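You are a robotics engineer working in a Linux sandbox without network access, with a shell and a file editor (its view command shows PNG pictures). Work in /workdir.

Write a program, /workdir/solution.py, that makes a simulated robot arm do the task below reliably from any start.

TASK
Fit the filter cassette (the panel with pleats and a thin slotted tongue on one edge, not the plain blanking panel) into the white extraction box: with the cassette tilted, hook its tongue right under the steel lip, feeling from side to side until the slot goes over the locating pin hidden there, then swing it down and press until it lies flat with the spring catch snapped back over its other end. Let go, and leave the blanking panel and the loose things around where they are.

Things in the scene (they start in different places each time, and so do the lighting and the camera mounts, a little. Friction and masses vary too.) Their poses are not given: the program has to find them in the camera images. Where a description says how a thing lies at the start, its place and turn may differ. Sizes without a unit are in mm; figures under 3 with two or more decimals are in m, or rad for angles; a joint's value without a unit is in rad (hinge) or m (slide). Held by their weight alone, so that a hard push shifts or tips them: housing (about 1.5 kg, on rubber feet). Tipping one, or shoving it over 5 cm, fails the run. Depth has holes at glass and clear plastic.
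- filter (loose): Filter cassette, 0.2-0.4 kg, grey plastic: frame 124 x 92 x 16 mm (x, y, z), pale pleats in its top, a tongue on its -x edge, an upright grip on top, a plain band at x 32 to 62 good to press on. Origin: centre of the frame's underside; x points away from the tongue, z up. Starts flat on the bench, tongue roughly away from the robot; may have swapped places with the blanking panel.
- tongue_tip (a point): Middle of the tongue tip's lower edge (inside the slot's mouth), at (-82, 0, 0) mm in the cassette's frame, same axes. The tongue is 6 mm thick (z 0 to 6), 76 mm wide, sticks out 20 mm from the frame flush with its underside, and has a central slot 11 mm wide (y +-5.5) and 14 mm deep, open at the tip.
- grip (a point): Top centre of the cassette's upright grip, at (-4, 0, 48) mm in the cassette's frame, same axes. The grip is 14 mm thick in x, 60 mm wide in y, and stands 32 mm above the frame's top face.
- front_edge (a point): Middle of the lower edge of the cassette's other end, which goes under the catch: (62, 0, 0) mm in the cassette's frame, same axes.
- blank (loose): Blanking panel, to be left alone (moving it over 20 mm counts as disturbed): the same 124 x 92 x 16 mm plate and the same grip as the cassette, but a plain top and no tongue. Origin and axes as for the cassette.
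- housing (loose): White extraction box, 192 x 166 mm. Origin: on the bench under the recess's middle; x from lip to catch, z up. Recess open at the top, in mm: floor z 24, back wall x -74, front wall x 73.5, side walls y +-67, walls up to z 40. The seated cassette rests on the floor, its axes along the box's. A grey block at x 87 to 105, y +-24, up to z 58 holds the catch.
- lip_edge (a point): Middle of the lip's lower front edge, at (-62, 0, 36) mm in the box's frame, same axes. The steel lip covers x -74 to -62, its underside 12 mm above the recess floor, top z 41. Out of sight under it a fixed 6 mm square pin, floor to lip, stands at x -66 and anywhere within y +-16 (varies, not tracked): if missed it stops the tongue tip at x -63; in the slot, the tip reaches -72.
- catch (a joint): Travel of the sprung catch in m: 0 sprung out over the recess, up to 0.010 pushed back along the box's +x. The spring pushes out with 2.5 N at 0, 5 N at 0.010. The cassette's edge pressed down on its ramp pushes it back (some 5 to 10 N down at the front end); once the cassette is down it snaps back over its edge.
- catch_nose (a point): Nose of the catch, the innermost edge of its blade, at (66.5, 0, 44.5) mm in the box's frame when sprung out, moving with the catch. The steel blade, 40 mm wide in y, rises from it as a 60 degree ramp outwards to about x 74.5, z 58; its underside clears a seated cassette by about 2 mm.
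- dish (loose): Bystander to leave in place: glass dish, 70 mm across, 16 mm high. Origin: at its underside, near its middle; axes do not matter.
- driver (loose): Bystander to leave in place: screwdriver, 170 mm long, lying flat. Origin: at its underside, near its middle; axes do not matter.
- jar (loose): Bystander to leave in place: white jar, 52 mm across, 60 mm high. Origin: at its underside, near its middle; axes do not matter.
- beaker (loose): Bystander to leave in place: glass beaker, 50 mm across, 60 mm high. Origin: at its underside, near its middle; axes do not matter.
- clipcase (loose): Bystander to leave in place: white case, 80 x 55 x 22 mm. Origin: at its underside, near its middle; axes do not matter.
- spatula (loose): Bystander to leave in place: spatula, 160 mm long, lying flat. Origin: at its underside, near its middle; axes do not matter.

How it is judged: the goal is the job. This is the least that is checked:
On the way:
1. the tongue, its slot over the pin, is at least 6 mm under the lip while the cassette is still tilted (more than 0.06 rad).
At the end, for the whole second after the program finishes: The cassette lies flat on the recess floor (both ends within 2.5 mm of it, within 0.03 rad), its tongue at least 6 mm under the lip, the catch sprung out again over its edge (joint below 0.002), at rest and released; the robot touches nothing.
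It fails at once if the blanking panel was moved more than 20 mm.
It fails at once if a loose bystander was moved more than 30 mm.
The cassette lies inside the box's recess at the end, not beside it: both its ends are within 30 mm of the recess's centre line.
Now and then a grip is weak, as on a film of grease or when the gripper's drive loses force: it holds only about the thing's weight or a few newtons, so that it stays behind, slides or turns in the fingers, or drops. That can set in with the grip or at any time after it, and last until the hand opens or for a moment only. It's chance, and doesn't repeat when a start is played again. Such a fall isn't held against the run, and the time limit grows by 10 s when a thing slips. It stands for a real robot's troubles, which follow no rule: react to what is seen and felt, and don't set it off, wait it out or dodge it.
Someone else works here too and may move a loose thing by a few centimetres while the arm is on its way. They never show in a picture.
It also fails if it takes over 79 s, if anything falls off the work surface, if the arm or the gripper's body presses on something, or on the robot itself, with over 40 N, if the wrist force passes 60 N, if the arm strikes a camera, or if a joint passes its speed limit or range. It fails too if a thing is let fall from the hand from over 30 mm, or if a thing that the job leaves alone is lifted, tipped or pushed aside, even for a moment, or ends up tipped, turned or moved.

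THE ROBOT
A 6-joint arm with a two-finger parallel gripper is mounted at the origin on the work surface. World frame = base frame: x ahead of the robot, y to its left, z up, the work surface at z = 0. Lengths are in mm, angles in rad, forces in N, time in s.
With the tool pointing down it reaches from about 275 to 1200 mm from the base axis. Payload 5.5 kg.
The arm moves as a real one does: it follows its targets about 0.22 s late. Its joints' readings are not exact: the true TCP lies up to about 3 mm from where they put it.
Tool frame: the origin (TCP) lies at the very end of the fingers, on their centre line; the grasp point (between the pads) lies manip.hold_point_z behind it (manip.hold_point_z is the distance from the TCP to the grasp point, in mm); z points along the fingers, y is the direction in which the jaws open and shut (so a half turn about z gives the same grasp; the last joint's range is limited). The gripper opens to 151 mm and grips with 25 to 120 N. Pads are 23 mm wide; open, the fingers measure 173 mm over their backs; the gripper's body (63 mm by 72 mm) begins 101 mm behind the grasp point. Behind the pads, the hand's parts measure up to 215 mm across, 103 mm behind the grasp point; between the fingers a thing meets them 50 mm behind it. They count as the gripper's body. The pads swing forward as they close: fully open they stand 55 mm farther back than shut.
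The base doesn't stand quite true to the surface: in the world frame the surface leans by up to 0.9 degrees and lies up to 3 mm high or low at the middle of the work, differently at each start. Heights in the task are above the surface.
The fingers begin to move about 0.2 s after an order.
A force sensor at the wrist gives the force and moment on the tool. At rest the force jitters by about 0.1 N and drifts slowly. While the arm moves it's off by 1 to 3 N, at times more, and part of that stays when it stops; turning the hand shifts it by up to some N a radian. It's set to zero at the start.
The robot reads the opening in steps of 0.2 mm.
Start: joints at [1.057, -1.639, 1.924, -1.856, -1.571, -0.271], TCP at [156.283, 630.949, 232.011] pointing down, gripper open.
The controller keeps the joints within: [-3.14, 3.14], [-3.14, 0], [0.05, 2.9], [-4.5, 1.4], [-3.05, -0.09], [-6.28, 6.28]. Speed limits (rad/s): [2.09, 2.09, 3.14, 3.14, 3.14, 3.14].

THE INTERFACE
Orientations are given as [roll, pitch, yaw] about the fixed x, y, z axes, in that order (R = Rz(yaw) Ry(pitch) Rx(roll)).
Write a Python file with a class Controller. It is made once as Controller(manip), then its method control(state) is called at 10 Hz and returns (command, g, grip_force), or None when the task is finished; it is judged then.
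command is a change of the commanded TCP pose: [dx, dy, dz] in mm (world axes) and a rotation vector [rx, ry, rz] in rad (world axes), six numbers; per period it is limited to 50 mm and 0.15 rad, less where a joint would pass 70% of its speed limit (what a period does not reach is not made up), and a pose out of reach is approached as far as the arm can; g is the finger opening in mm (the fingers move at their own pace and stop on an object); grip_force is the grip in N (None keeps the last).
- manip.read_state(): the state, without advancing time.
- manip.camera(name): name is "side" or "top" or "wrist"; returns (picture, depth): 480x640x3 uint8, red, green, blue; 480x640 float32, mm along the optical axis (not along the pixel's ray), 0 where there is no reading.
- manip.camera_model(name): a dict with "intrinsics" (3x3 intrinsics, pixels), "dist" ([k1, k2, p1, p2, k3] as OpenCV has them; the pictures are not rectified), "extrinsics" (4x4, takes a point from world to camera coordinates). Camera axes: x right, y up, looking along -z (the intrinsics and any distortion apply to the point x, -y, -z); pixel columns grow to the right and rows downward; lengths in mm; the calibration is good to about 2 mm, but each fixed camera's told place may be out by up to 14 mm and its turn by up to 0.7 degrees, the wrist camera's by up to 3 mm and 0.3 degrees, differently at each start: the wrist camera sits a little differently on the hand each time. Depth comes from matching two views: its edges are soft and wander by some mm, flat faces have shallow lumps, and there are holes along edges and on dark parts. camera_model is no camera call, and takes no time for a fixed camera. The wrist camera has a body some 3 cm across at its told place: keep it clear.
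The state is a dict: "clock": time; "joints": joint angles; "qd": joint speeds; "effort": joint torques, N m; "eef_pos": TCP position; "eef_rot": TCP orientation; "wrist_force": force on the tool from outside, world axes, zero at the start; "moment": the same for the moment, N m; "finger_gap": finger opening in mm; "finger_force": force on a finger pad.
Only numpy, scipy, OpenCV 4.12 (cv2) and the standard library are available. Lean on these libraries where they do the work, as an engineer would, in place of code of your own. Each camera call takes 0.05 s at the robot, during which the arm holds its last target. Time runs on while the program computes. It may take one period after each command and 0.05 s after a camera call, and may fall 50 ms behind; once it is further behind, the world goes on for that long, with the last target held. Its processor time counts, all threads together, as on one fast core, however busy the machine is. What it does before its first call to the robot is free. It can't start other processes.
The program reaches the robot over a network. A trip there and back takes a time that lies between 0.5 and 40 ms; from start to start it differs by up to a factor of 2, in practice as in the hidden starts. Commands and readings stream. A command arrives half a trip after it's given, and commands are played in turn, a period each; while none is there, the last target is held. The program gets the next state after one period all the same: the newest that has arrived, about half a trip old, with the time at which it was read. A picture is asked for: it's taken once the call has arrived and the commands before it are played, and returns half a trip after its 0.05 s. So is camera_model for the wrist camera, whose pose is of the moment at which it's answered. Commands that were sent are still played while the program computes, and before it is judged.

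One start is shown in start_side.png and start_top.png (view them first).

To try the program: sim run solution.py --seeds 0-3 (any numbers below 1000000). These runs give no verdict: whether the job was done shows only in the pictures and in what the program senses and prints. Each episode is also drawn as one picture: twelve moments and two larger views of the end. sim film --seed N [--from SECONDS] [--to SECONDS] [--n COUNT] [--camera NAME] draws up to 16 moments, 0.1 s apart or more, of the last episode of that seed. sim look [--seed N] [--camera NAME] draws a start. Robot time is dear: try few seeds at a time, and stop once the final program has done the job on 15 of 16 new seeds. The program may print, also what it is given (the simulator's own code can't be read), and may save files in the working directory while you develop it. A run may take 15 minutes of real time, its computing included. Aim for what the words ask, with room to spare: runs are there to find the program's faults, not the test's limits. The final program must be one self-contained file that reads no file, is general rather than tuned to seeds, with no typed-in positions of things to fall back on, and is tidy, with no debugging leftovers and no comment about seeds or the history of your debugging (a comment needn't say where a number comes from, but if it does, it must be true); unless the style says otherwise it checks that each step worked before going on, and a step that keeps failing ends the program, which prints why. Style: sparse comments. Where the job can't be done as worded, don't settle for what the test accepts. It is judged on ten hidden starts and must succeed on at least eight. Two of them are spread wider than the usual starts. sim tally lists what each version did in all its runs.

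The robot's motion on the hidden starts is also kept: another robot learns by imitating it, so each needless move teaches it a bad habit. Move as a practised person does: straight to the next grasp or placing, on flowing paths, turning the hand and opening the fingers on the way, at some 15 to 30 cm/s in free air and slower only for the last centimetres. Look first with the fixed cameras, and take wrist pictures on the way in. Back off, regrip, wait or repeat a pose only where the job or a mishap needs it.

View /workdir/start_side.png

View /workdir/start_top.png

```bash
cd /workdir; ls -la; sim --help; sim run --help; nproc; python3 -V
```

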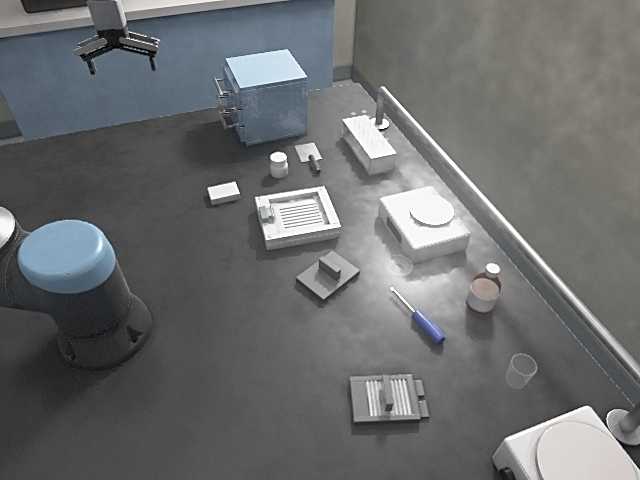

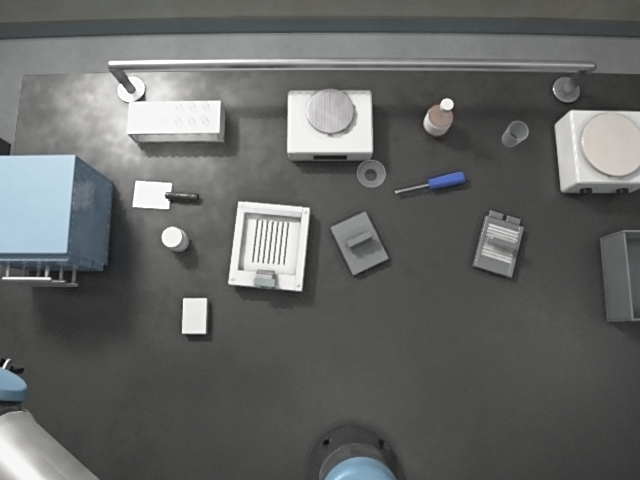

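```text
total 768
drwxr-xr-x  3 agent agent   4096 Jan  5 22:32 .
drwxr-xr-x 23 root  root    4096 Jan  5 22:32 ..
drwxr-xr-x  2 agent agent   4096 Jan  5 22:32 pics
-rw-r--r--  1 agent agent 405912 Jan  1  1970 start_side.png
-rw-r--r--  1 agent agent 362002 Jan  1  1970 start_top.png
usage: sim [-h] {run,look,film,tally} ...

positional arguments:
  {run,look,film,tally}

options:
  -h, --help            show this help message and exit
usage: sim run [-h] [--seeds SEEDS] [--film] program

positional arguments:
  program

options:
  -h, --help     show this help message and exit
  --seeds SEEDS
  --film
4
Python 3.13.15
```

```bash
cd /workdir; mkdir -p data; cat > probe0.py <<'E'
import numpy as np, pickle, time, os
class Controller:
    def __init__(s,m):
        s.m=m
    def control(s,st):
        d={'st':st,'hp':s.m.hold_point_z}
        for n in ('top','side','wrist'):
            d[n]=s.m.camera(n)+(s.m.camera_model(n),)
        k=int(abs(d['top'][2]['extrinsics'][0][3])*1000)
        pickle.dump(d,open(f'/workdir/data/s_{k}.pkl','wb'))
        print(k,st,d['hp'],[a for a in dir(s.m) if a[0]!='_'])
        for n in ('top','side','wrist'): print(n,d[n][2])
        return None
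E
sim run probe0.py --seeds 0; ls data pics; sim look --help; sim film --help; sim tally
```

```text
seed 0: ran (1.56 s)
  peaks (forces smoothed over 0.04 s; joint_speed as a share of its limit): {'wrist_N': 0.04, 'joint_speed': 0.0}
  printed:
    60338 {'clock': 0.0, 'joints': array([ 1.05699281, -1.63870382,  1.92421364, -1.85629735, -1.57080101,
           -0.2710188 ]), 'qd': array([ 0.00074469, -0.00011517, -0.00084503, -0.00031513, -0.00013805,
           -0.00014172]), 'effort': array([ 6.14044430e-02, -4.05633593e+01, -4.71150773e+01, -4.52237327e+00,
           -2.70397909e-02,  2.79119976e-03]), 'eef_pos': array([156.28360642, 630.93978893, 232.00383995]), 'eef_rot': array([3.14159050e+00, 9.72045157e-06, 1.32801161e+00]), 'wrist_force': array([0., 0., 0.]), 'moment': array([-6.73817462e-05, -9.48082696e-04,  5.73505083e-04]), 'finger_force': 0.0, 'finger_gap': 150.72} 18.0 ['Unreachable', 'camera', 'camera_model', 'hold_point_z', 'read_state']
    top {'intrinsics': array([[506.93410804,   0.        , 316.72176038],
           [  0.        , 506.93410804, 240.202586  ],
           [  0.        ,   0.        ,   1.        ]]), 'dist': array([-0.0658602,  0.       ,  0.       ,  0.       ,  0.       ]), 'extrinsics': array([[-1.29869332e-02, -9.99889829e-01, -7.18813018e-03,
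             6.03382480e+01],
           [ 9.84173126e-01, -1.40527334e-02,  1.76651577e-01,
            -5.24192050e+02],
           [-1.76733128e-01, -4.78020232e-03,  9.84247200e-01,
            -1.11325637e+03],
           [ 0.00000000e+00,  0.00000000e+00,  0.00000000e+00,
             1.00000000e+00]])}
    side {'intrinsics': array([[493.82067286,   0.        , 317.20212033],
           [  0.        , 493.82067286, 234.25217911],
           [  0.        ,   0.        ,   1.        ]]), 'dist': array([-0.01782189,  0.        ,  0.        ,  0.        ,  0.        ]), 'extrinsics': array([[ 9.43419541e-01, -3.31574635e-01, -4.22263422e-03,
            -4.66738869e+02],
           [ 2.38435090e-01,  6.69452569e-01,  7.03549547e-01,
            -2.01162022e+02],
           [-2.30452331e-01, -6.64749215e-01,  7.10633664e-01,
            -1.06019715e+03],
           [ 0.00000000e+00,  0.00000000e+00,  0.00000000e+00,
             1.00000000e+00]])}
    wrist {'intrinsics': array([[346.21017531,   0.        , 321.50308358],
           [  0.        , 346.21017531, 240.27132073],
           [  0.        ,   0.        ,   1.        ]]), 'dist': array([0.02213501, 0.        , 0.        , 0.        , 0.        ]), 'extrinsics': array([[ 9.70771167e-01, -2.40006854e-01, -2.27242898e-04,
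             1.55637419e+01],
           [ 2.27742891e-01,  9.21464289e-01, -3.14701034e-01,
            -5.54310964e+02],
           [ 7.57398014e-02,  3.05450937e-01,  9.49190817e-01,
            -6.62882201e+02],
           [ 0.00000000e+00,  0.00000000e+00,  0.00000000e+00,
             1.00000000e+00]])}
1 run
data:
s_60338.pkl

pics:
usage: sim look [-h] [--seed SEED] [--camera CAMERA]

options:
  -h, --help       show this help message and exit
  --seed SEED
  --camera CAMERA
usage: sim film [-h] [--seed SEED] [--from START] [--to STOP] [--n N]
                [--camera CAMERA]

options:
  -h, --help       show this help message and exit
  --seed SEED
  --from START
  --to STOP
  --n N
  --camera CAMERA
version 1, probe0.py: 1 runs, on seeds 0; peak wrist force 0 N, highest fall 0 mm, largest shift of a thing to be left alone 0 mm
The program as it stands hasn't run.
```

```bash
cd /workdir; mv data/s_60338.pkl data/a0.pkl; sed -i '/print(/d' probe0.py; for i in 1 2 3 4 5 6 7; do sim run probe0.py --seeds $i >/dev/null; mv data/s_*.pkl data/a$i.pkl; done
cat > util.py <<'E'
import numpy as np, cv2, pickle
def cloud(dep,m):
    u,v=np.meshgrid(np.arange(640.),np.arange(480.))
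    n=cv2.undistortPoints(np.stack([u,v],-1).reshape(-1,1,2),m['intrinsics'],m['dist']).reshape(480,640,2)
    pc=np.stack([n[...,0]*dep,-n[...,1]*dep,-dep],-1)
    T=np.linalg.inv(m['extrinsics'])
    P=pc@T[:3,:3].T+T[:3,3]; P[dep<=0]=np.nan
    return P
def cm(z,a,b):
    im=cv2.applyColorMap(np.clip(np.nan_to_num((z-a)/(b-a))*255,0,255).astype(np.uint8),cv2.COLORMAP_TURBO); im[np.isnan(z)]=0; return im
E
python3 -c "
from util import *
ims=[];
for i in range(8):
    d=pickle.load(open(f'data/a{i}.pkl','rb'));ims.append(d['top'][0][...,::-1])
    print([np.linalg.inv(d[n][2]['extrinsics'])[:3,3].round() for n in ('top','side','wrist')])
cv2.imwrite('t.png',np.vstack([np.hstack(ims[:3]),np.hstack(ims[3:6]),np.hstack(ims[6:]+[d['wrist'][0][...,::-1]])]))
d=pickle.load(open(f'data/a0.pkl','rb'))
cv2.imwrite('u.png',np.vstack([np.hstack([d[n][0][...,::-1],cm(cloud(*d[n][1:])[...,2],-20,70)]) for n in ('top','side','wrist')]))
"
```

View /workdir/t.png

View /workdir/u.png

```text
[array([ 320.,   48., 1189.]), array([ 244., -725.,  893.]), array([161., 717., 455.])]
[array([ 307.,   72., 1203.]), array([ 255., -703.,  916.]), array([161., 717., 455.])]
[array([ 307.,   72., 1214.]), array([ 240., -705.,  926.]), array([161., 717., 455.])]
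[array([ 305.,   63., 1209.]), array([ 210., -690.,  891.]), array([161., 717., 455.])]
[array([ 306.,   60., 1206.]), array([ 267., -731.,  934.]), array([161., 717., 455.])]
[array([ 307.,   65., 1190.]), array([ 222., -720.,  911.]), array([161., 717., 455.])]
[array([ 343.,   53., 1203.]), array([ 250., -712.,  920.]), array([161., 717., 455.])]
[array([ 279.,   43., 1187.]), array([ 217., -728.,  912.]), array([161., 717., 455.])]
```

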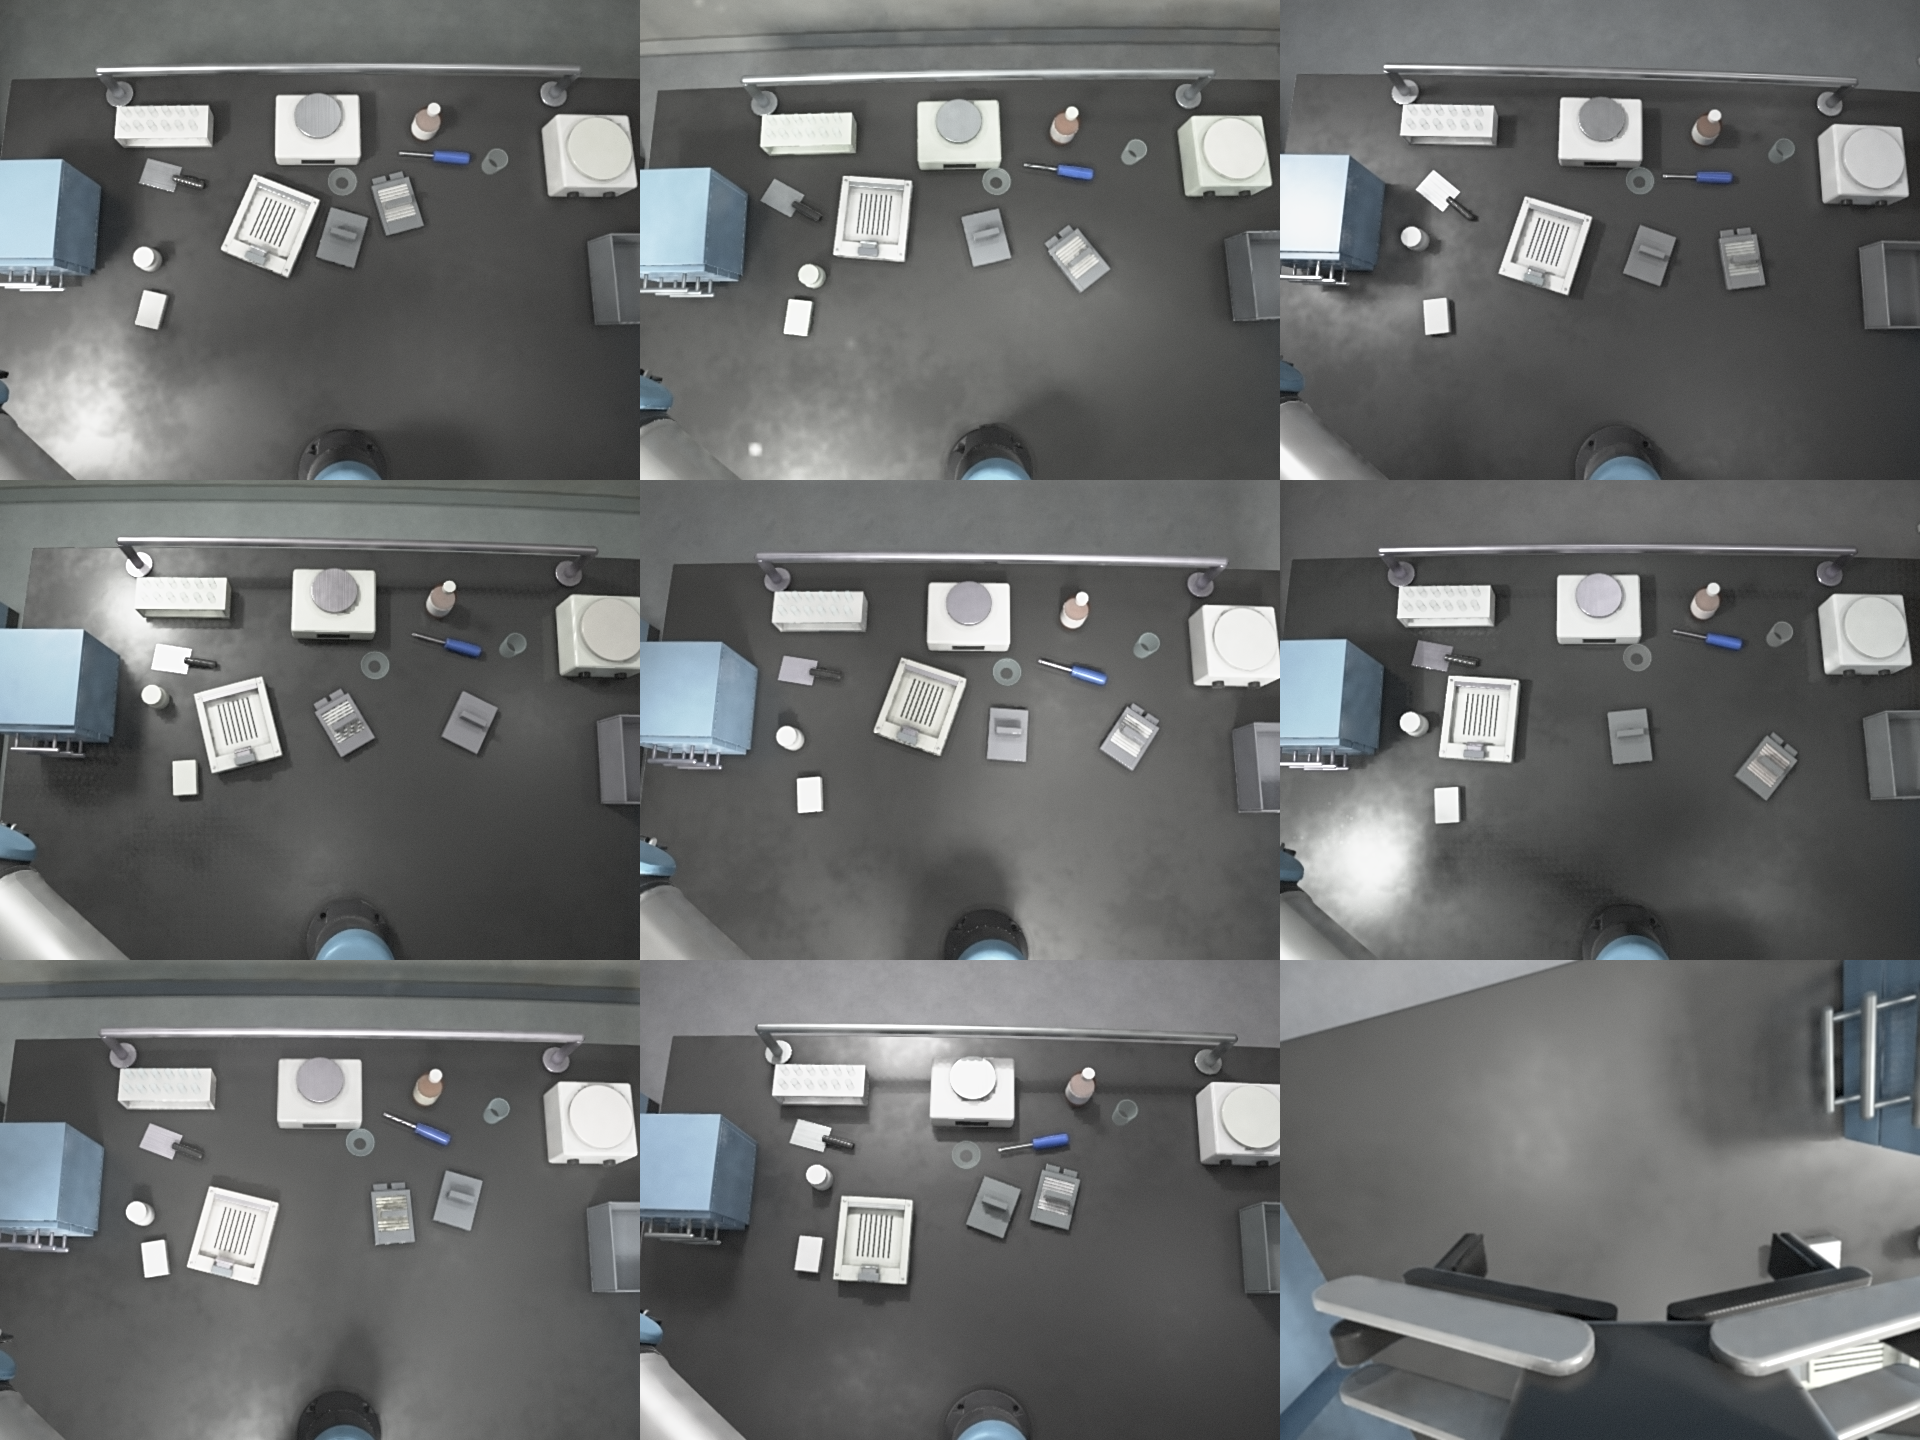

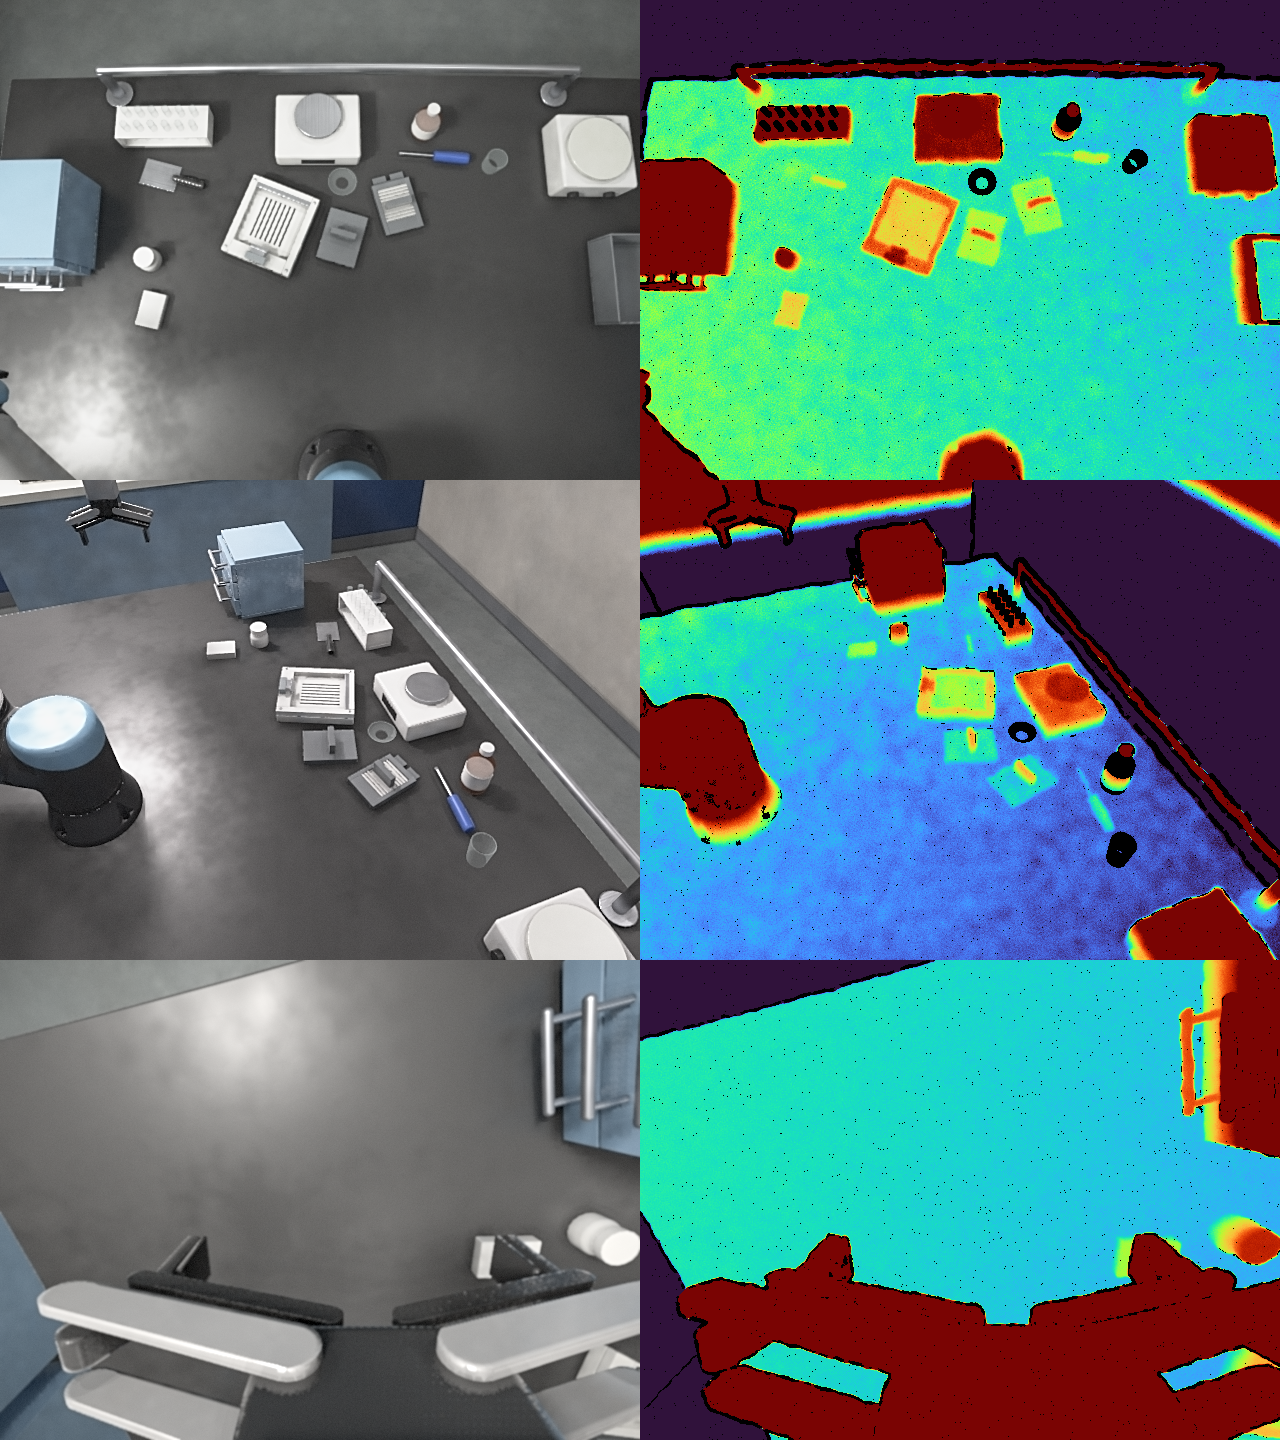

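```bash
cd /workdir; cat > per.py <<'E'
import numpy as np, cv2
from scipy.spatial.transform import Rotation as Rot
PLATE=[(-62,62,-46,46,0,16),(-11,3,-30,30,16,48)]
CASSETTE=PLATE+[(-82,-62,-38,-5.5,0,6),(-82,-62,5.5,38,0,6),(-68,-62,-5.5,5.5,0,6)]
HOUSING=[(-74,73.5,-67,67,0,24),(-90,-74,-83,83,0,40),(73.5,102,-83,83,0,40),(-74,73.5,-83,-67,0,40),(-74,73.5,67,83,0,40),(-74,-62,-67,67,36,41),(87,105,-24,24,40,58),(72,87,-20,20,43,58)]
def pose(p=(0,0,0),rv=(0,0,0)):
    T=np.eye(4);T[:3,:3]=Rot.from_rotvec(rv).as_matrix();T[:3,3]=p;return T
def bench(P):
    P=P[np.abs(P[:,2])<45]; A=np.c_[P[:,:2],np.ones(len(P))]
    c=np.array([0,0,np.median(P[:,2])])
    for tol in (20,10,6,4,3):
        k=np.abs(A@c-P[:,2])<tol
        c=np.linalg.lstsq(A[k],P[k,2],rcond=None)[0]
    return c
def raster(P,v,lo,shape,cell):
    ij=np.round((P[:,:2]-lo)/cell).astype(int)
    k=(ij>=0).all(1)&(ij<shape).all(1)
    f=ij[k,0]*shape[1]+ij[k,1]
    n=np.bincount(f,minlength=shape[0]*shape[1]).reshape(shape)
    s=np.bincount(f,v[k],minlength=n.size).reshape(shape)
    return (s/np.maximum(n,1)).astype(np.float32),(n>0).astype(np.float32)
def template(boxes,yaw,cell,margin=10):
    b=np.array(boxes,float); r=int((np.hypot(np.abs(b[:,:2]).max()+margin,b[:,3].max()+margin))/cell)+1
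    X,Y=np.mgrid[-r:r+1,-r:r+1]*cell
    x=X*np.cos(yaw)+Y*np.sin(yaw);y=-X*np.sin(yaw)+Y*np.cos(yaw)
    h=np.zeros(x.shape,np.float32);m=np.zeros(x.shape,np.float32)
    for x0,x1,y0,y1,_,z in b:
        d=np.maximum(np.maximum(x0-x,x-x1),np.maximum(y0-y,y-y1))
        h=np.maximum(h,(d<=0)*np.float32(z)); m[d<margin]=1
    return cv2.GaussianBlur(h,(0,0),3/cell),m
def match(H,V,boxes,yaws,cell):
    best=np.full(H.shape,np.inf,np.float32);by=np.zeros(H.shape)
    f=lambda a,k:cv2.filter2D(a,-1,k,borderType=cv2.BORDER_CONSTANT)
    for yaw in yaws:
        t,m=template(boxes,yaw,cell)
        e=(f(H*H*V+150*(1-V),m)-2*f(H*V,t*m)+f(V,t*t*m))/m.sum()
        k=e<best;best[k]=e[k];by[k]=yaw
    return np.sqrt(np.abs(best)),by
def peaks(e,by,lo,cell,n):
    e=e.copy();o=[]
    for _ in range(n):
        i,j=np.unravel_index(e.argmin(),e.shape);o.append((lo[0]+i*cell,lo[1]+j*cell,by[i,j],e[i,j]))
        cv2.circle(e,(int(j),int(i)),int(70/cell),1e3,-1)
    return np.array(o)
def survey(P):
    P=P.reshape(-1,3);P=P[np.isfinite(P[:,2])];P=P[(P[:,0]>200)&(P[:,0]<900)&(np.abs(P[:,1])<600)]
    c=bench(P[::20]);h=P[:,2]-P[:,:2]@c[:2]-c[2]
    lo=np.array([200,-600]);H,V=raster(P,np.clip(h,-5,80),lo,(175,300),4)
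    a=peaks(*match(H,V,HOUSING,np.arange(36)*np.pi/18,4),lo,4,2)
    b=peaks(*match(H,V,PLATE,np.pi/2+np.arange(18)*np.pi/18,4),lo,4,4)
    return a,b
E
python3 -c "
from util import *;from per import *;import time
np.set_printoptions(precision=2,suppress=True,linewidth=200);cv2.setNumThreads(1)
for i in range(8):
    d=pickle.load(open(f'data/a{i}.pkl','rb'));P=cloud(*d['top'][1:]);t=time.time()
    a,b=survey(P);print(i,a.ravel(),b.ravel(),time.time()-t)
"
```

```text
0 [572.   160.     2.79   6.05 896.   596.     5.41  10.76] [ 536.     -4.      2.79    3.65  612.   -140.      3.49    4.18  896.    596.      4.19    7.42  200.   -600.      1.57    7.75] 0.3776590824127197
1 [584.   276.     2.97   8.   896.   596.     2.09  11.41] [ 524.      8.      3.32    3.8   464.   -212.      3.84    4.66  200.   -600.      1.57    7.59  200.    596.      4.54    8.26] 0.3647472858428955
2 [524.   176.     2.79   6.64 896.   596.     2.09  10.85] [ 500.    -72.      2.79    3.48  492.   -296.      3.32    3.74  896.    596.      4.19    7.29  200.   -600.      1.57    7.9 ] 0.36281251907348633
3 [496.   268.     3.49   7.09 896.   596.     2.09  11.55] [ 500.      8.      3.67    3.68  508.   -292.      2.62    4.52  200.   -600.      1.57    7.91  896.    596.      3.14    9.06] 0.3642160892486572
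4 [564.   164.     2.79   5.9  896.   596.     2.27  11.7 ] [ 492.    -44.      2.97    4.08  480.   -340.      2.62    4.71  200.   -600.      1.57    7.5   200.    596.      2.27    8.78] 0.36358070373535156
5 [532.   332.     2.97   8.02 896.   596.     1.92  11.1 ] [ 476.    -20.      3.32    3.51  396.   -344.      2.44    4.23  200.   -600.      1.57    7.94  896.    596.      3.14    8.51] 0.37094759941101074
6 [448.   240.     2.97   6.44 896.   596.     1.92  11.5 ] [ 492.   -128.      3.14    3.55  532.   -284.      2.79    3.57  200.   -600.      1.57    7.58  200.    596.      4.54    8.42] 0.36070966720581055
7 [432.   268.     3.14   5.84 896.   596.     1.92  11.25] [ 512.     -8.      2.79    3.5   532.   -156.      2.79    4.14  200.   -600.      1.57    7.66  200.    596.      4.54    8.5 ] 0.37790369987487793
```

```bash
cd /workdir; (cat util.py per.py; cat <<'E'
def tcp(st):
    T=np.eye(4);T[:3,:3]=Rot.from_euler('xyz',st['eef_rot']).as_matrix();T[:3,3]=st['eef_pos'];return T
G=np.eye(4);G[:3,:3]=[[0,-1,0],[-1,0,0],[0,0,-1]];G[:3,3]=(-4,0,22)
class Controller:
    def __init__(s,m):
        s.m=m;s.gen=s.run();s.log=[];s.pics=[];s.g=151;s.f=80
    def control(s,st):
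        s.st=st
        r=next(s.gen,None)
        s.log.append((st,s.cmd.copy(),s.g))
        if r is None: pickle.dump((s.log,s.pics),open('/workdir/data/p1.pkl','wb'))
        return r
    def step(s,T):
        d=np.r_[T[:3,3]-s.cmd[:3,3],Rot.from_matrix(T[:3,:3]@s.cmd[:3,:3].T).as_rotvec()];s.cmd=T;return d,s.g,s.f
    def move(s,T,n,shots=()):
        A=s.cmd;rv=Rot.from_matrix(T[:3,:3]@A[:3,:3].T).as_rotvec()
        for i in range(1,n+1):
            u=i/n;u=u*u*(3-2*u);X=pose(rv=rv*u)@A;X[:3,3]=A[:3,3]*(1-u)+T[:3,3]*u
            yield s.step(X)
            if i in shots:s.shot('mv')
    def wait(s,n):
        for i in range(n): yield s.step(s.cmd)
    def shot(s,tag,n='wrist'):
        a=s.m.read_state();im=s.m.camera(n);b=s.m.read_state();mo=s.m.camera_model(n);c=s.m.read_state()
        s.pics.append((tag,im,mo,a,b,c));print(tag,s.st['clock'],a['clock'],b['clock'],c['clock'],c['finger_gap'],c['finger_force'],c['wrist_force'].round(2))
        return cloud(im[1],mo)
    def local(s,P,boxes,g):
        P=P.reshape(-1,3)[::3];P=P[np.isfinite(P[:,2])];P=P[P[:,2]<70]
        c=bench(P[::20]);h=P[:,2]-P[:,:2]@c[:2]-c[2];lo=g[:2]-160
        H,V=raster(P,h,lo,(160,160),2)
        e,by=match(H,V,boxes,g[2]+np.arange(-5,6)*.03,2);e[:55]=99;e[-55:]=99;e[:,:55]=99;e[:,-55:]=99
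        r=peaks(e,by,lo,2,1)[0];print(g,r,c)
        return pose((r[0],r[1],r[:2]@c[:2]+c[2]),(0,0,r[2]))
    def run(s):
        s.cmd=tcp(s.st);s.shot('start')
        a,b=survey(s.shot('top','top'));a=a[0];b=b[1]
        B=pose((*a[:2],0),(0,0,a[2]));C=pose((*b[:2],0),(0,0,b[2]))
        s.g=50
        yield from s.move(B@pose((0,50,130))@G,25,(12,16,20));yield from s.wait(6)
        B=s.local(s.shot('box'),HOUSING,a)
        yield from s.move(C@pose((0,0,100))@G,20,(5,10,15));yield from s.wait(6)
        C=s.local(s.shot('cas'),CASSETTE,b)
        yield from s.move(C@pose((0,0,40))@G,8);yield from s.wait(5);s.shot('cas2')
        yield from s.move(C@G,8);yield from s.wait(5);s.shot('cas3')
        s.g=0;yield from s.wait(12);s.shot('held')
        yield from s.move(C@pose((0,0,90))@G,10);yield from s.wait(5);s.shot('lift')
        tip=lambda x,y,z,th:B@pose((x,y,z),(0,-th,0))@pose((82,0,0))@G
        yield from s.move(tip(-50,0,70,.32),20,(10,15));yield from s.wait(5);s.shot('hover')
        yield from s.move(tip(-50,0,32,.32),10);yield from s.wait(6);s.shot('hover2');s.shot('t','top');s.shot('s','side')
        f0=s.st['wrist_force'];z=32
        while (s.st['wrist_force']-f0)[2]<4 and z>15:
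            z-=.3;yield s.step(tip(-50,0,z,.32));print('z',round(z,1),(s.st['wrist_force']-f0).round(2),(s.st['eef_pos']-s.cmd[:3,3]).round(2))
        for i in range(5):
            yield s.step(s.cmd);print((s.st['wrist_force']-f0).round(2),(s.st['eef_pos']-s.cmd[:3,3]).round(2))
        z+=2.5;yield from s.move(tip(-50,0,z,.32),3);yield from s.wait(5);x=-50;m0=s.st['moment']
        F=lambda:B[:3,:3].T@(s.st['wrist_force']-f0)
        M=lambda:B[:3,:3].T@(s.st['moment']-m0)*1000
        while F()[0]<2 and x>-75:
            x-=.3;yield s.step(tip(x,0,z,.32));print('x',round(x,1),F().round(2),M().round())
        for i in range(6):
            yield s.step(s.cmd);print(F().round(2),M().round(),(s.st['eef_pos']-s.cmd[:3,3]).round(2))
        s.shot('touch')
E
) > probe1.py; sim run probe1.py --seeds 1; ls pics
```

```text
seed 1: ran (33.83 s, 0.92 s of it while the program computed)
  peaks (forces smoothed over 0.04 s; joint_speed as a share of its limit): {'wrist_N': 19.12, 'joint_speed': 0.29}
  printed:
    start 0.0 0.0 0.0667 0.0833 150.72 0.0 [-0.06  0.05 -0.04]
    top 0.0 0.1417 0.2167 0.2167 150.72 0.0 [0.01 0.01 0.07]
    mv 1.9083 1.9083 1.9833 2.0083 49.92 0.0 [ 1.56 -1.18 -0.58]
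    mv 2.4083 2.4083 2.4833 2.5083 49.92 0.0 [ 1.32 -0.05  0.38]
    mv 2.9083 2.9083 2.9833 3.0083 49.92 0.0 [ 0.37 -0.73 -0.34]
    box 4.1083 4.1083 4.1833 4.2083 49.92 0.0 [ 0.03  0.17 -0.09]
    [584.         276.           2.96705973   7.52051783] [590.         260.           3.02705973   7.34635019] [-1.82270941e-02  1.58545065e-03  8.38389336e+00]
    mv 4.8333 4.8333 4.9083 4.9333 49.92 0.0 [-0.19 -0.28 -0.  ]
    mv 5.4333 5.4333 5.5083 5.5333 49.92 0.0 [ 0.42 -0.7   0.32]
    mv 6.0333 6.0333 6.1083 6.1333 49.92 0.0 [ 0.45 -0.2  -0.27]
    cas 7.2333 7.2333 7.3083 7.3333 49.92 0.0 [ 0.18  0.23 -0.01]
    [524.           8.           3.31612558   4.40570593] [532.         -10.           3.34612558   7.42176056] [-1.61219301e-02  2.23168678e-03  7.90827619e+00]
    cas2 8.75 8.75 8.825 8.85 49.92 0.0 [0.15 0.29 0.1 ]
    cas3 10.15 10.15 10.225 10.25 49.92 0.0 [0.27 0.11 0.06]
    held 11.45 11.45 11.525 11.55 9.600000000000001 82.8933717971222 [-0.93  1.23 13.07]
    lift 13.1 13.1 13.175 13.2 9.408 81.54061767347088 [ 0.11  0.06 -2.68]
    mv 14.2 14.2 14.275 14.3 9.408 81.55496087682934 [ 0.81  1.2  -2.65]
    mv 14.8 14.8 14.875 14.9 9.408 81.56941269939807 [ 0.88  0.51 -2.71]
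    hover 15.9 15.9 15.9833 16.0 9.408 81.58178368140838 [-0.01 -0.05 -2.97]
    hover2 17.6 17.6 17.6833 17.7 9.408 81.5808371247023 [ 0.22  0.17 -2.86]
    t 17.6 17.7 17.775 17.775 9.408 81.58077332405412 [ 0.18  0.11 -2.78]
    s 17.6 17.775 17.8417 17.8417 9.408 81.58185906581963 [ 0.14  0.21 -2.81]
    z 31.7 [-0.03  0.07  0.02] [-0.17 -0.02  0.12]
    z 31.4 [-0.08  0.13 -0.06] [-0.17 -0.03  0.33]
    z 31.1 [ 0.   -0.03 -0.07] [-0.16 -0.03  0.46]
    z 30.8 [0.02 0.04 0.14] [-0.16 -0.02  0.51]
    z 30.5 [0.06 0.02 0.04] [-0.17 -0.03  0.53]
    z 30.2 [-0.11  0.04  0.16] [-0.17 -0.03  0.53]
    z 29.9 [-0.19 -0.02  0.12] [-0.16 -0.04  0.54]
    z 29.6 [-0.01 -0.1   0.1 ] [-0.16 -0.03  0.55]
    z 29.3 [-0.11 -0.06  0.03] [-0.16 -0.03  0.55]
    z 29.0 [-0.07  0.05 -0.01] [-0.16 -0.02  0.54]
    z 28.7 [-0.03 -0.22 -0.03] [-0.17 -0.03  0.55]
    z 28.4 [-0.08 -0.25 -0.08] [-0.17 -0.03  0.54]
    z 28.1 [-0.01 -0.29 -0.02] [-0.17 -0.04  0.54]
    z 27.8 [ 0.08 -0.03  0.03] [-0.16 -0.03  0.55]
    z 27.5 [-0.03 -0.06 -0.14] [-0.17 -0.03  0.54]
    z 27.2 [ 0.07 -0.08 -0.13] [-0.16 -0.03  0.55]
    z 26.9 [-0.05 -0.35 -0.1 ] [-0.16 -0.03  0.55]
    z 26.6 [-0.18 -0.27  0.03] [-0.17 -0.03  0.54]
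    z 26.3 [-0.21 -0.21 -0.02] [-0.17 -0.03  0.55]
    z 26.0 [-0.12 -0.23 -0.05] [-0.17 -0.03  0.55]
    z 25.7 [-0.11 -0.11 -0.12] [-0.17 -0.03  0.55]
    z 25.4 [-0.27 -0.08  0.01] [-0.16 -0.03  0.55]
    z 25.1 [-0.21 -0.05 -0.04] [-0.17 -0.03  0.55]
    z 24.8 [-0.15 -0.04 -0.09] [-0.17 -0.03  0.54]
    z 24.5 [-0.08  0.05 -0.16] [-0.16 -0.04  0.55]
    z 24.2 [ 0.07  0.12 -0.22] [-0.17 -0.03  0.54]
    z 23.9 [0.02 0.03 0.04] [-0.16 -0.04  0.55]
    z 23.6 [-0.1  -0.05 -0.03] [-0.16 -0.04  0.55]
    z 23.3 [-0.12 -0.15  0.1 ] [-0.16 -0.03  0.54]
    z 23.0 [-0.09 -0.21  0.09] [-0.17 -0.03  0.56]
    z 22.7 [-0.11 -0.09 -0.07] [-0.16 -0.04  0.55]
    z 22.4 [-0.18 -0.12  0.07] [-0.17 -0.03  0.55]
    z 22.1 [-0.08 -0.14 -0.11] [-0.17 -0.04  0.55]
    z 21.8 [ 0.06 -0.16 -0.03] [-0.17 -0.02  0.55]
    z 21.5 [-0.08  0.01 -0.11] [-0.16 -0.04  0.55]
    z 21.2 [-0.11 -0.09  0.01] [-0.16 -0.04  0.55]
    z 20.9 [-0.07  0.04  0.01] [-0.16 -0.03  0.56]
    z 20.6 [0.1  0.07 0.6 ] [-0.16 -0.03  0.56]
    z 20.3 [-0.03 -0.1   1.63] [-0.11 -0.03  0.61]
    z 20.0 [0.23 0.03 2.81] [-0.05 -0.01  0.67]
    z 19.7 [ 0.37 -0.17  3.91] [ 0.05 -0.02  0.75]
    z 19.4 [ 0.56 -0.17  5.06] [ 0.12 -0.01  0.84]
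    [ 0.79 -0.14  6.21] [0.19 0.   0.61]
    [ 0.92 -0.33  7.24] [0.26 0.   0.45]
    [ 0.88 -0.36  7.71] [0.32 0.01 0.4 ]
    [ 0.93 -0.37  7.88] [ 0.33 -0.01  0.36]
    [ 0.83 -0.3   7.99] [0.33 0.01 0.34]
    x -50.3 [ 0.09 -0.09 -0.08] [ -2. -14.   1.]
    x -50.6 [ 0.14 -0.19  0.06] [ -4. -23.   4.]
    x -50.9 [ 0.18 -0.1   0.03] [  1. -17.  -7.]
    x -51.2 [ 0.11 -0.02 -0.07] [-17.  -5. -11.]
    x -51.5 [ 0.04  0.05 -0.01] [12. -4.  6.]
    x -51.8 [-0.16 -0.12 -0.08] [-13.  -4. -15.]
    x -52.1 [ 0.05 -0.17 -0.15] [-10.   3.  -4.]
    x -52.4 [ 0.21 -0.16 -0.16] [ 13. -20. -17.]
    x -52.7 [ 0.14  0.04 -0.03] [ -8. -11.  -3.]
    x -53.0 [ 0.04  0.13 -0.03] [-14.  -4.  -2.]
    x -53.3 [ 0.14 -0.05 -0.17] [  1. -16. -10.]
    x -53.6 [ 0.03 -0.   -0.22] [-7. -7.  9.]
    x -53.9 [ 0.07 -0.08 -0.26] [ 13. -10.  -8.]
    x -54.2 [-0.05 -0.17 -0.14] [ -3.   4. -12.]
    x -54.5 [ 0.21 -0.03  0.01] [ -1. -22.   2.]
    x -54.8 [ 0.02 -0.08 -0.17] [-10.  -5. -12.]
    x -55.1 [ 0.09 -0.02  0.  ] [  5.  -1. -15.]
    x -55.4 [-0.09 -0.07  0.06] [-17.   3. -13.]
    x -55.7 [ 0.05 -0.02  0.09] [  3. -26.  -5.]
    x -56.0 [ 0.1  -0.12 -0.09] [  3.  -8. -13.]
    x -56.3 [ 0.17  0.02 -0.01] [-7. -6.  3.]
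    x -56.6 [ 0.09  0.04 -0.27] [-24. -12. -14.]
    x -56.9 [ 0.02  0.04 -0.09] [ 1. -1. -9.]
    x -57.2 [ 0.01  0.05 -0.15] [-3.  2. -2.]
    x -57.5 [-0.03 -0.17 -0.09] [  6. -16.  -4.]
    x -57.8 [ 0.07 -0.1  -0.02] [ -0.   2. -19.]
    x -58.1 [-0.03  0.05 -0.06] [  1.   1. -12.]
    x -58.4 [ 0.06  0.2  -0.27] [-8. -1. -2.]
    x -58.7 [-0.06 -0.04 -0.26] [ 19.  -1. -10.]
    x -59.0 [-0.01 -0.13 -0.16] [ -5.  -1. -11.]
    x -59.3 [ 0.12  0.04 -0.19] [ -1. -15.  -9.]
    x -59.6 [ 0.16  0.05 -0.29] [ 6. -8. -6.]
    x -59.9 [ 0.1   0.03 -0.05] [ 1. -2. 10.]
    x -60.2 [ 0.13  0.17 -0.09] [-6. -5. -7.]
    x -60.5 [ 0.27  0.08 -0.04] [ -9.  -6. -12.]
    x -60.8 [ 0.24 -0.04 -0.13] [  6. -10.  -1.]
    x -61.1 [ 0.16 -0.06 -0.01] [7. 3. 4.]
    x -61.4 [ 0.12  0.09 -0.16] [ -5. -21. -16.]
    x -61.7 [ 0.14 -0.05 -0.07] [  6.   0. -19.]
    x -62.0 [ 0.05 -0.01 -0.16] [  3. -12.   1.]
    x -62.3 [ 0.25 -0.09 -0.16] [-4. -7. 11.]
    x -62.6 [-0.02  0.   -0.15] [  4.   2. -11.]
    x -62.9 [ 0.06 -0.01 -0.33] [-11.   0.  -4.]
    x -63.2 [0.26 0.06 0.07] [ -4.  -6. -13.]
    x -63.5 [ 0.18 -0.07 -0.04] [ 2. -6. -5.]
    x -63.8 [ 0.13 -0.14 -0.06] [-10. -13.   4.]
    x -64.1 [ 0.06 -0.1  -0.11] [-10.  -5. -10.]
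    x -64.4 [-0.04 -0.03 -0.04] [ 6. -5.  6.]
    x -64.7 [-0.   -0.02 -0.15] [ 1.  3. -4.]
    x -65.0 [-0.15  0.02 -0.16] [ -1. -13.   6.]
    x -65.3 [-0.06  0.13 -0.11] [ 9. -5.  2.]
    x -65.6 [ 0.01  0.28 -0.  ] [-11.   5.  -3.]
    x -65.9 [-0.01  0.28 -0.17] [-2.  6.  6.]
    x -66.2 [ 0.17 -0.06 -0.11] [12.  0. -3.]
    x -66.5 [ 0.08  0.03 -0.1 ] [  8. -13.  11.]
    x -66.8 [ 0.06 -0.04 -0.09] [12.  5. -6.]
    x -67.1 [-0.03 -0.12 -0.16] [ 4. -4. -3.]
    x -67.4 [ 0.02 -0.15 -0.18] [ 5. -8. -4.]
    x -67.7 [ 0.12 -0.3  -0.27] [ 0.  5. -7.]
    x -68.0 [ 0.26  0.02 -0.18] [ -5. -16.  -3.]
    x -68.3 [ 0.17 -0.09 -0.17] [  4. -12.   2.]
    x -68.6 [ 0.09 -0.04 -0.03] [ -8. -15.  -3.]
    x -68.9 [ 0.04 -0.07 -0.14] [-9. -2. -3.]
    x -69.2 [ 0.19 -0.03 -0.08] [  1. -22. -12.]
    x -69.5 [ 0.11  0.13 -0.07] [-20.  -9.  -7.]
    x -69.8 [ 0.12 -0.03 -0.08] [ 1. -9.  4.]
    x -70.1 [ 0.06  0.   -0.01] [ -4. -12.   9.]
    x -70.4 [ 0.27  0.03 -0.07] [  9. -13. -10.]
    x -70.7 [ 0.19 -0.22 -0.12] [-3. -7.  1.]
    x -71.0 [ 0.17 -0.14 -0.19] [ -3. -14.  -6.]
    x -71.3 [-0.04 -0.18 -0.01] [ 1. -9. 10.]
    x -71.6 [ 0.06 -0.16 -0.09] [  6. -10.  -4.]
    x -71.9 [ 0.17 -0.12 -0.03] [  9. -11.   7.]
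    x -72.2 [ 0.25 -0.18 -0.14] [ -5. -15.  10.]
    x -72.5 [ 0.06 -0.13 -0.09] [ -7. -12.  -5.]
    x -72.8 [ 0.04 -0.05 -0.3 ] [  7.  -2. -11.]
    x -73.1 [ 0.18  0.02 -0.16] [ -6.   4. -11.]
    x -73.4 [ 0.23  0.02 -0.26] [ -0. -18.   2.]
    x -73.7 [ 0.2  -0.02 -0.03] [  6.  -4. -16.]
    x -74.0 [ 0.27  0.09 -0.02] [ 17.  -8. -10.]
    x -74.3 [0.17 0.08 0.08] [-13. -14.  -1.]
    x -74.6 [ 0.1   0.04 -0.14] [ -4.  -5. -11.]
    x -74.9 [ 0.17  0.01 -0.09] [-14.  -8.  -3.]
    x -75.2 [0.3  0.15 0.06] [ -2. -21.   1.]
    [0.28 0.06 0.05] [ 0. -5. -5.] [-0.59  0.02 -0.18]
    [ 0.3  -0.06 -0.18] [  0. -12.  -2.] [-0.36 -0.02 -0.18]
    [ 0.2  -0.01 -0.04] [  1. -10.   2.] [-0.24 -0.03 -0.18]
    [ 0.18 -0.05 -0.11] [-10.   1. -16.] [-0.22 -0.04 -0.18]
    [ 0.26  0.06 -0.05] [-5. -8.  1.] [-0.17 -0.03 -0.18]
    [ 0.23 -0.09 -0.09] [ 8. -4.  8.] [-0.18 -0.04 -0.19]
    touch 32.3417 32.3417 32.425 32.4417 9.408 81.5739571948366 [-0.11  0.07 -2.85]
seed 1 drawn, picture: /workdir/pics/film_9_1.png
1 run
film_9_1.png
```

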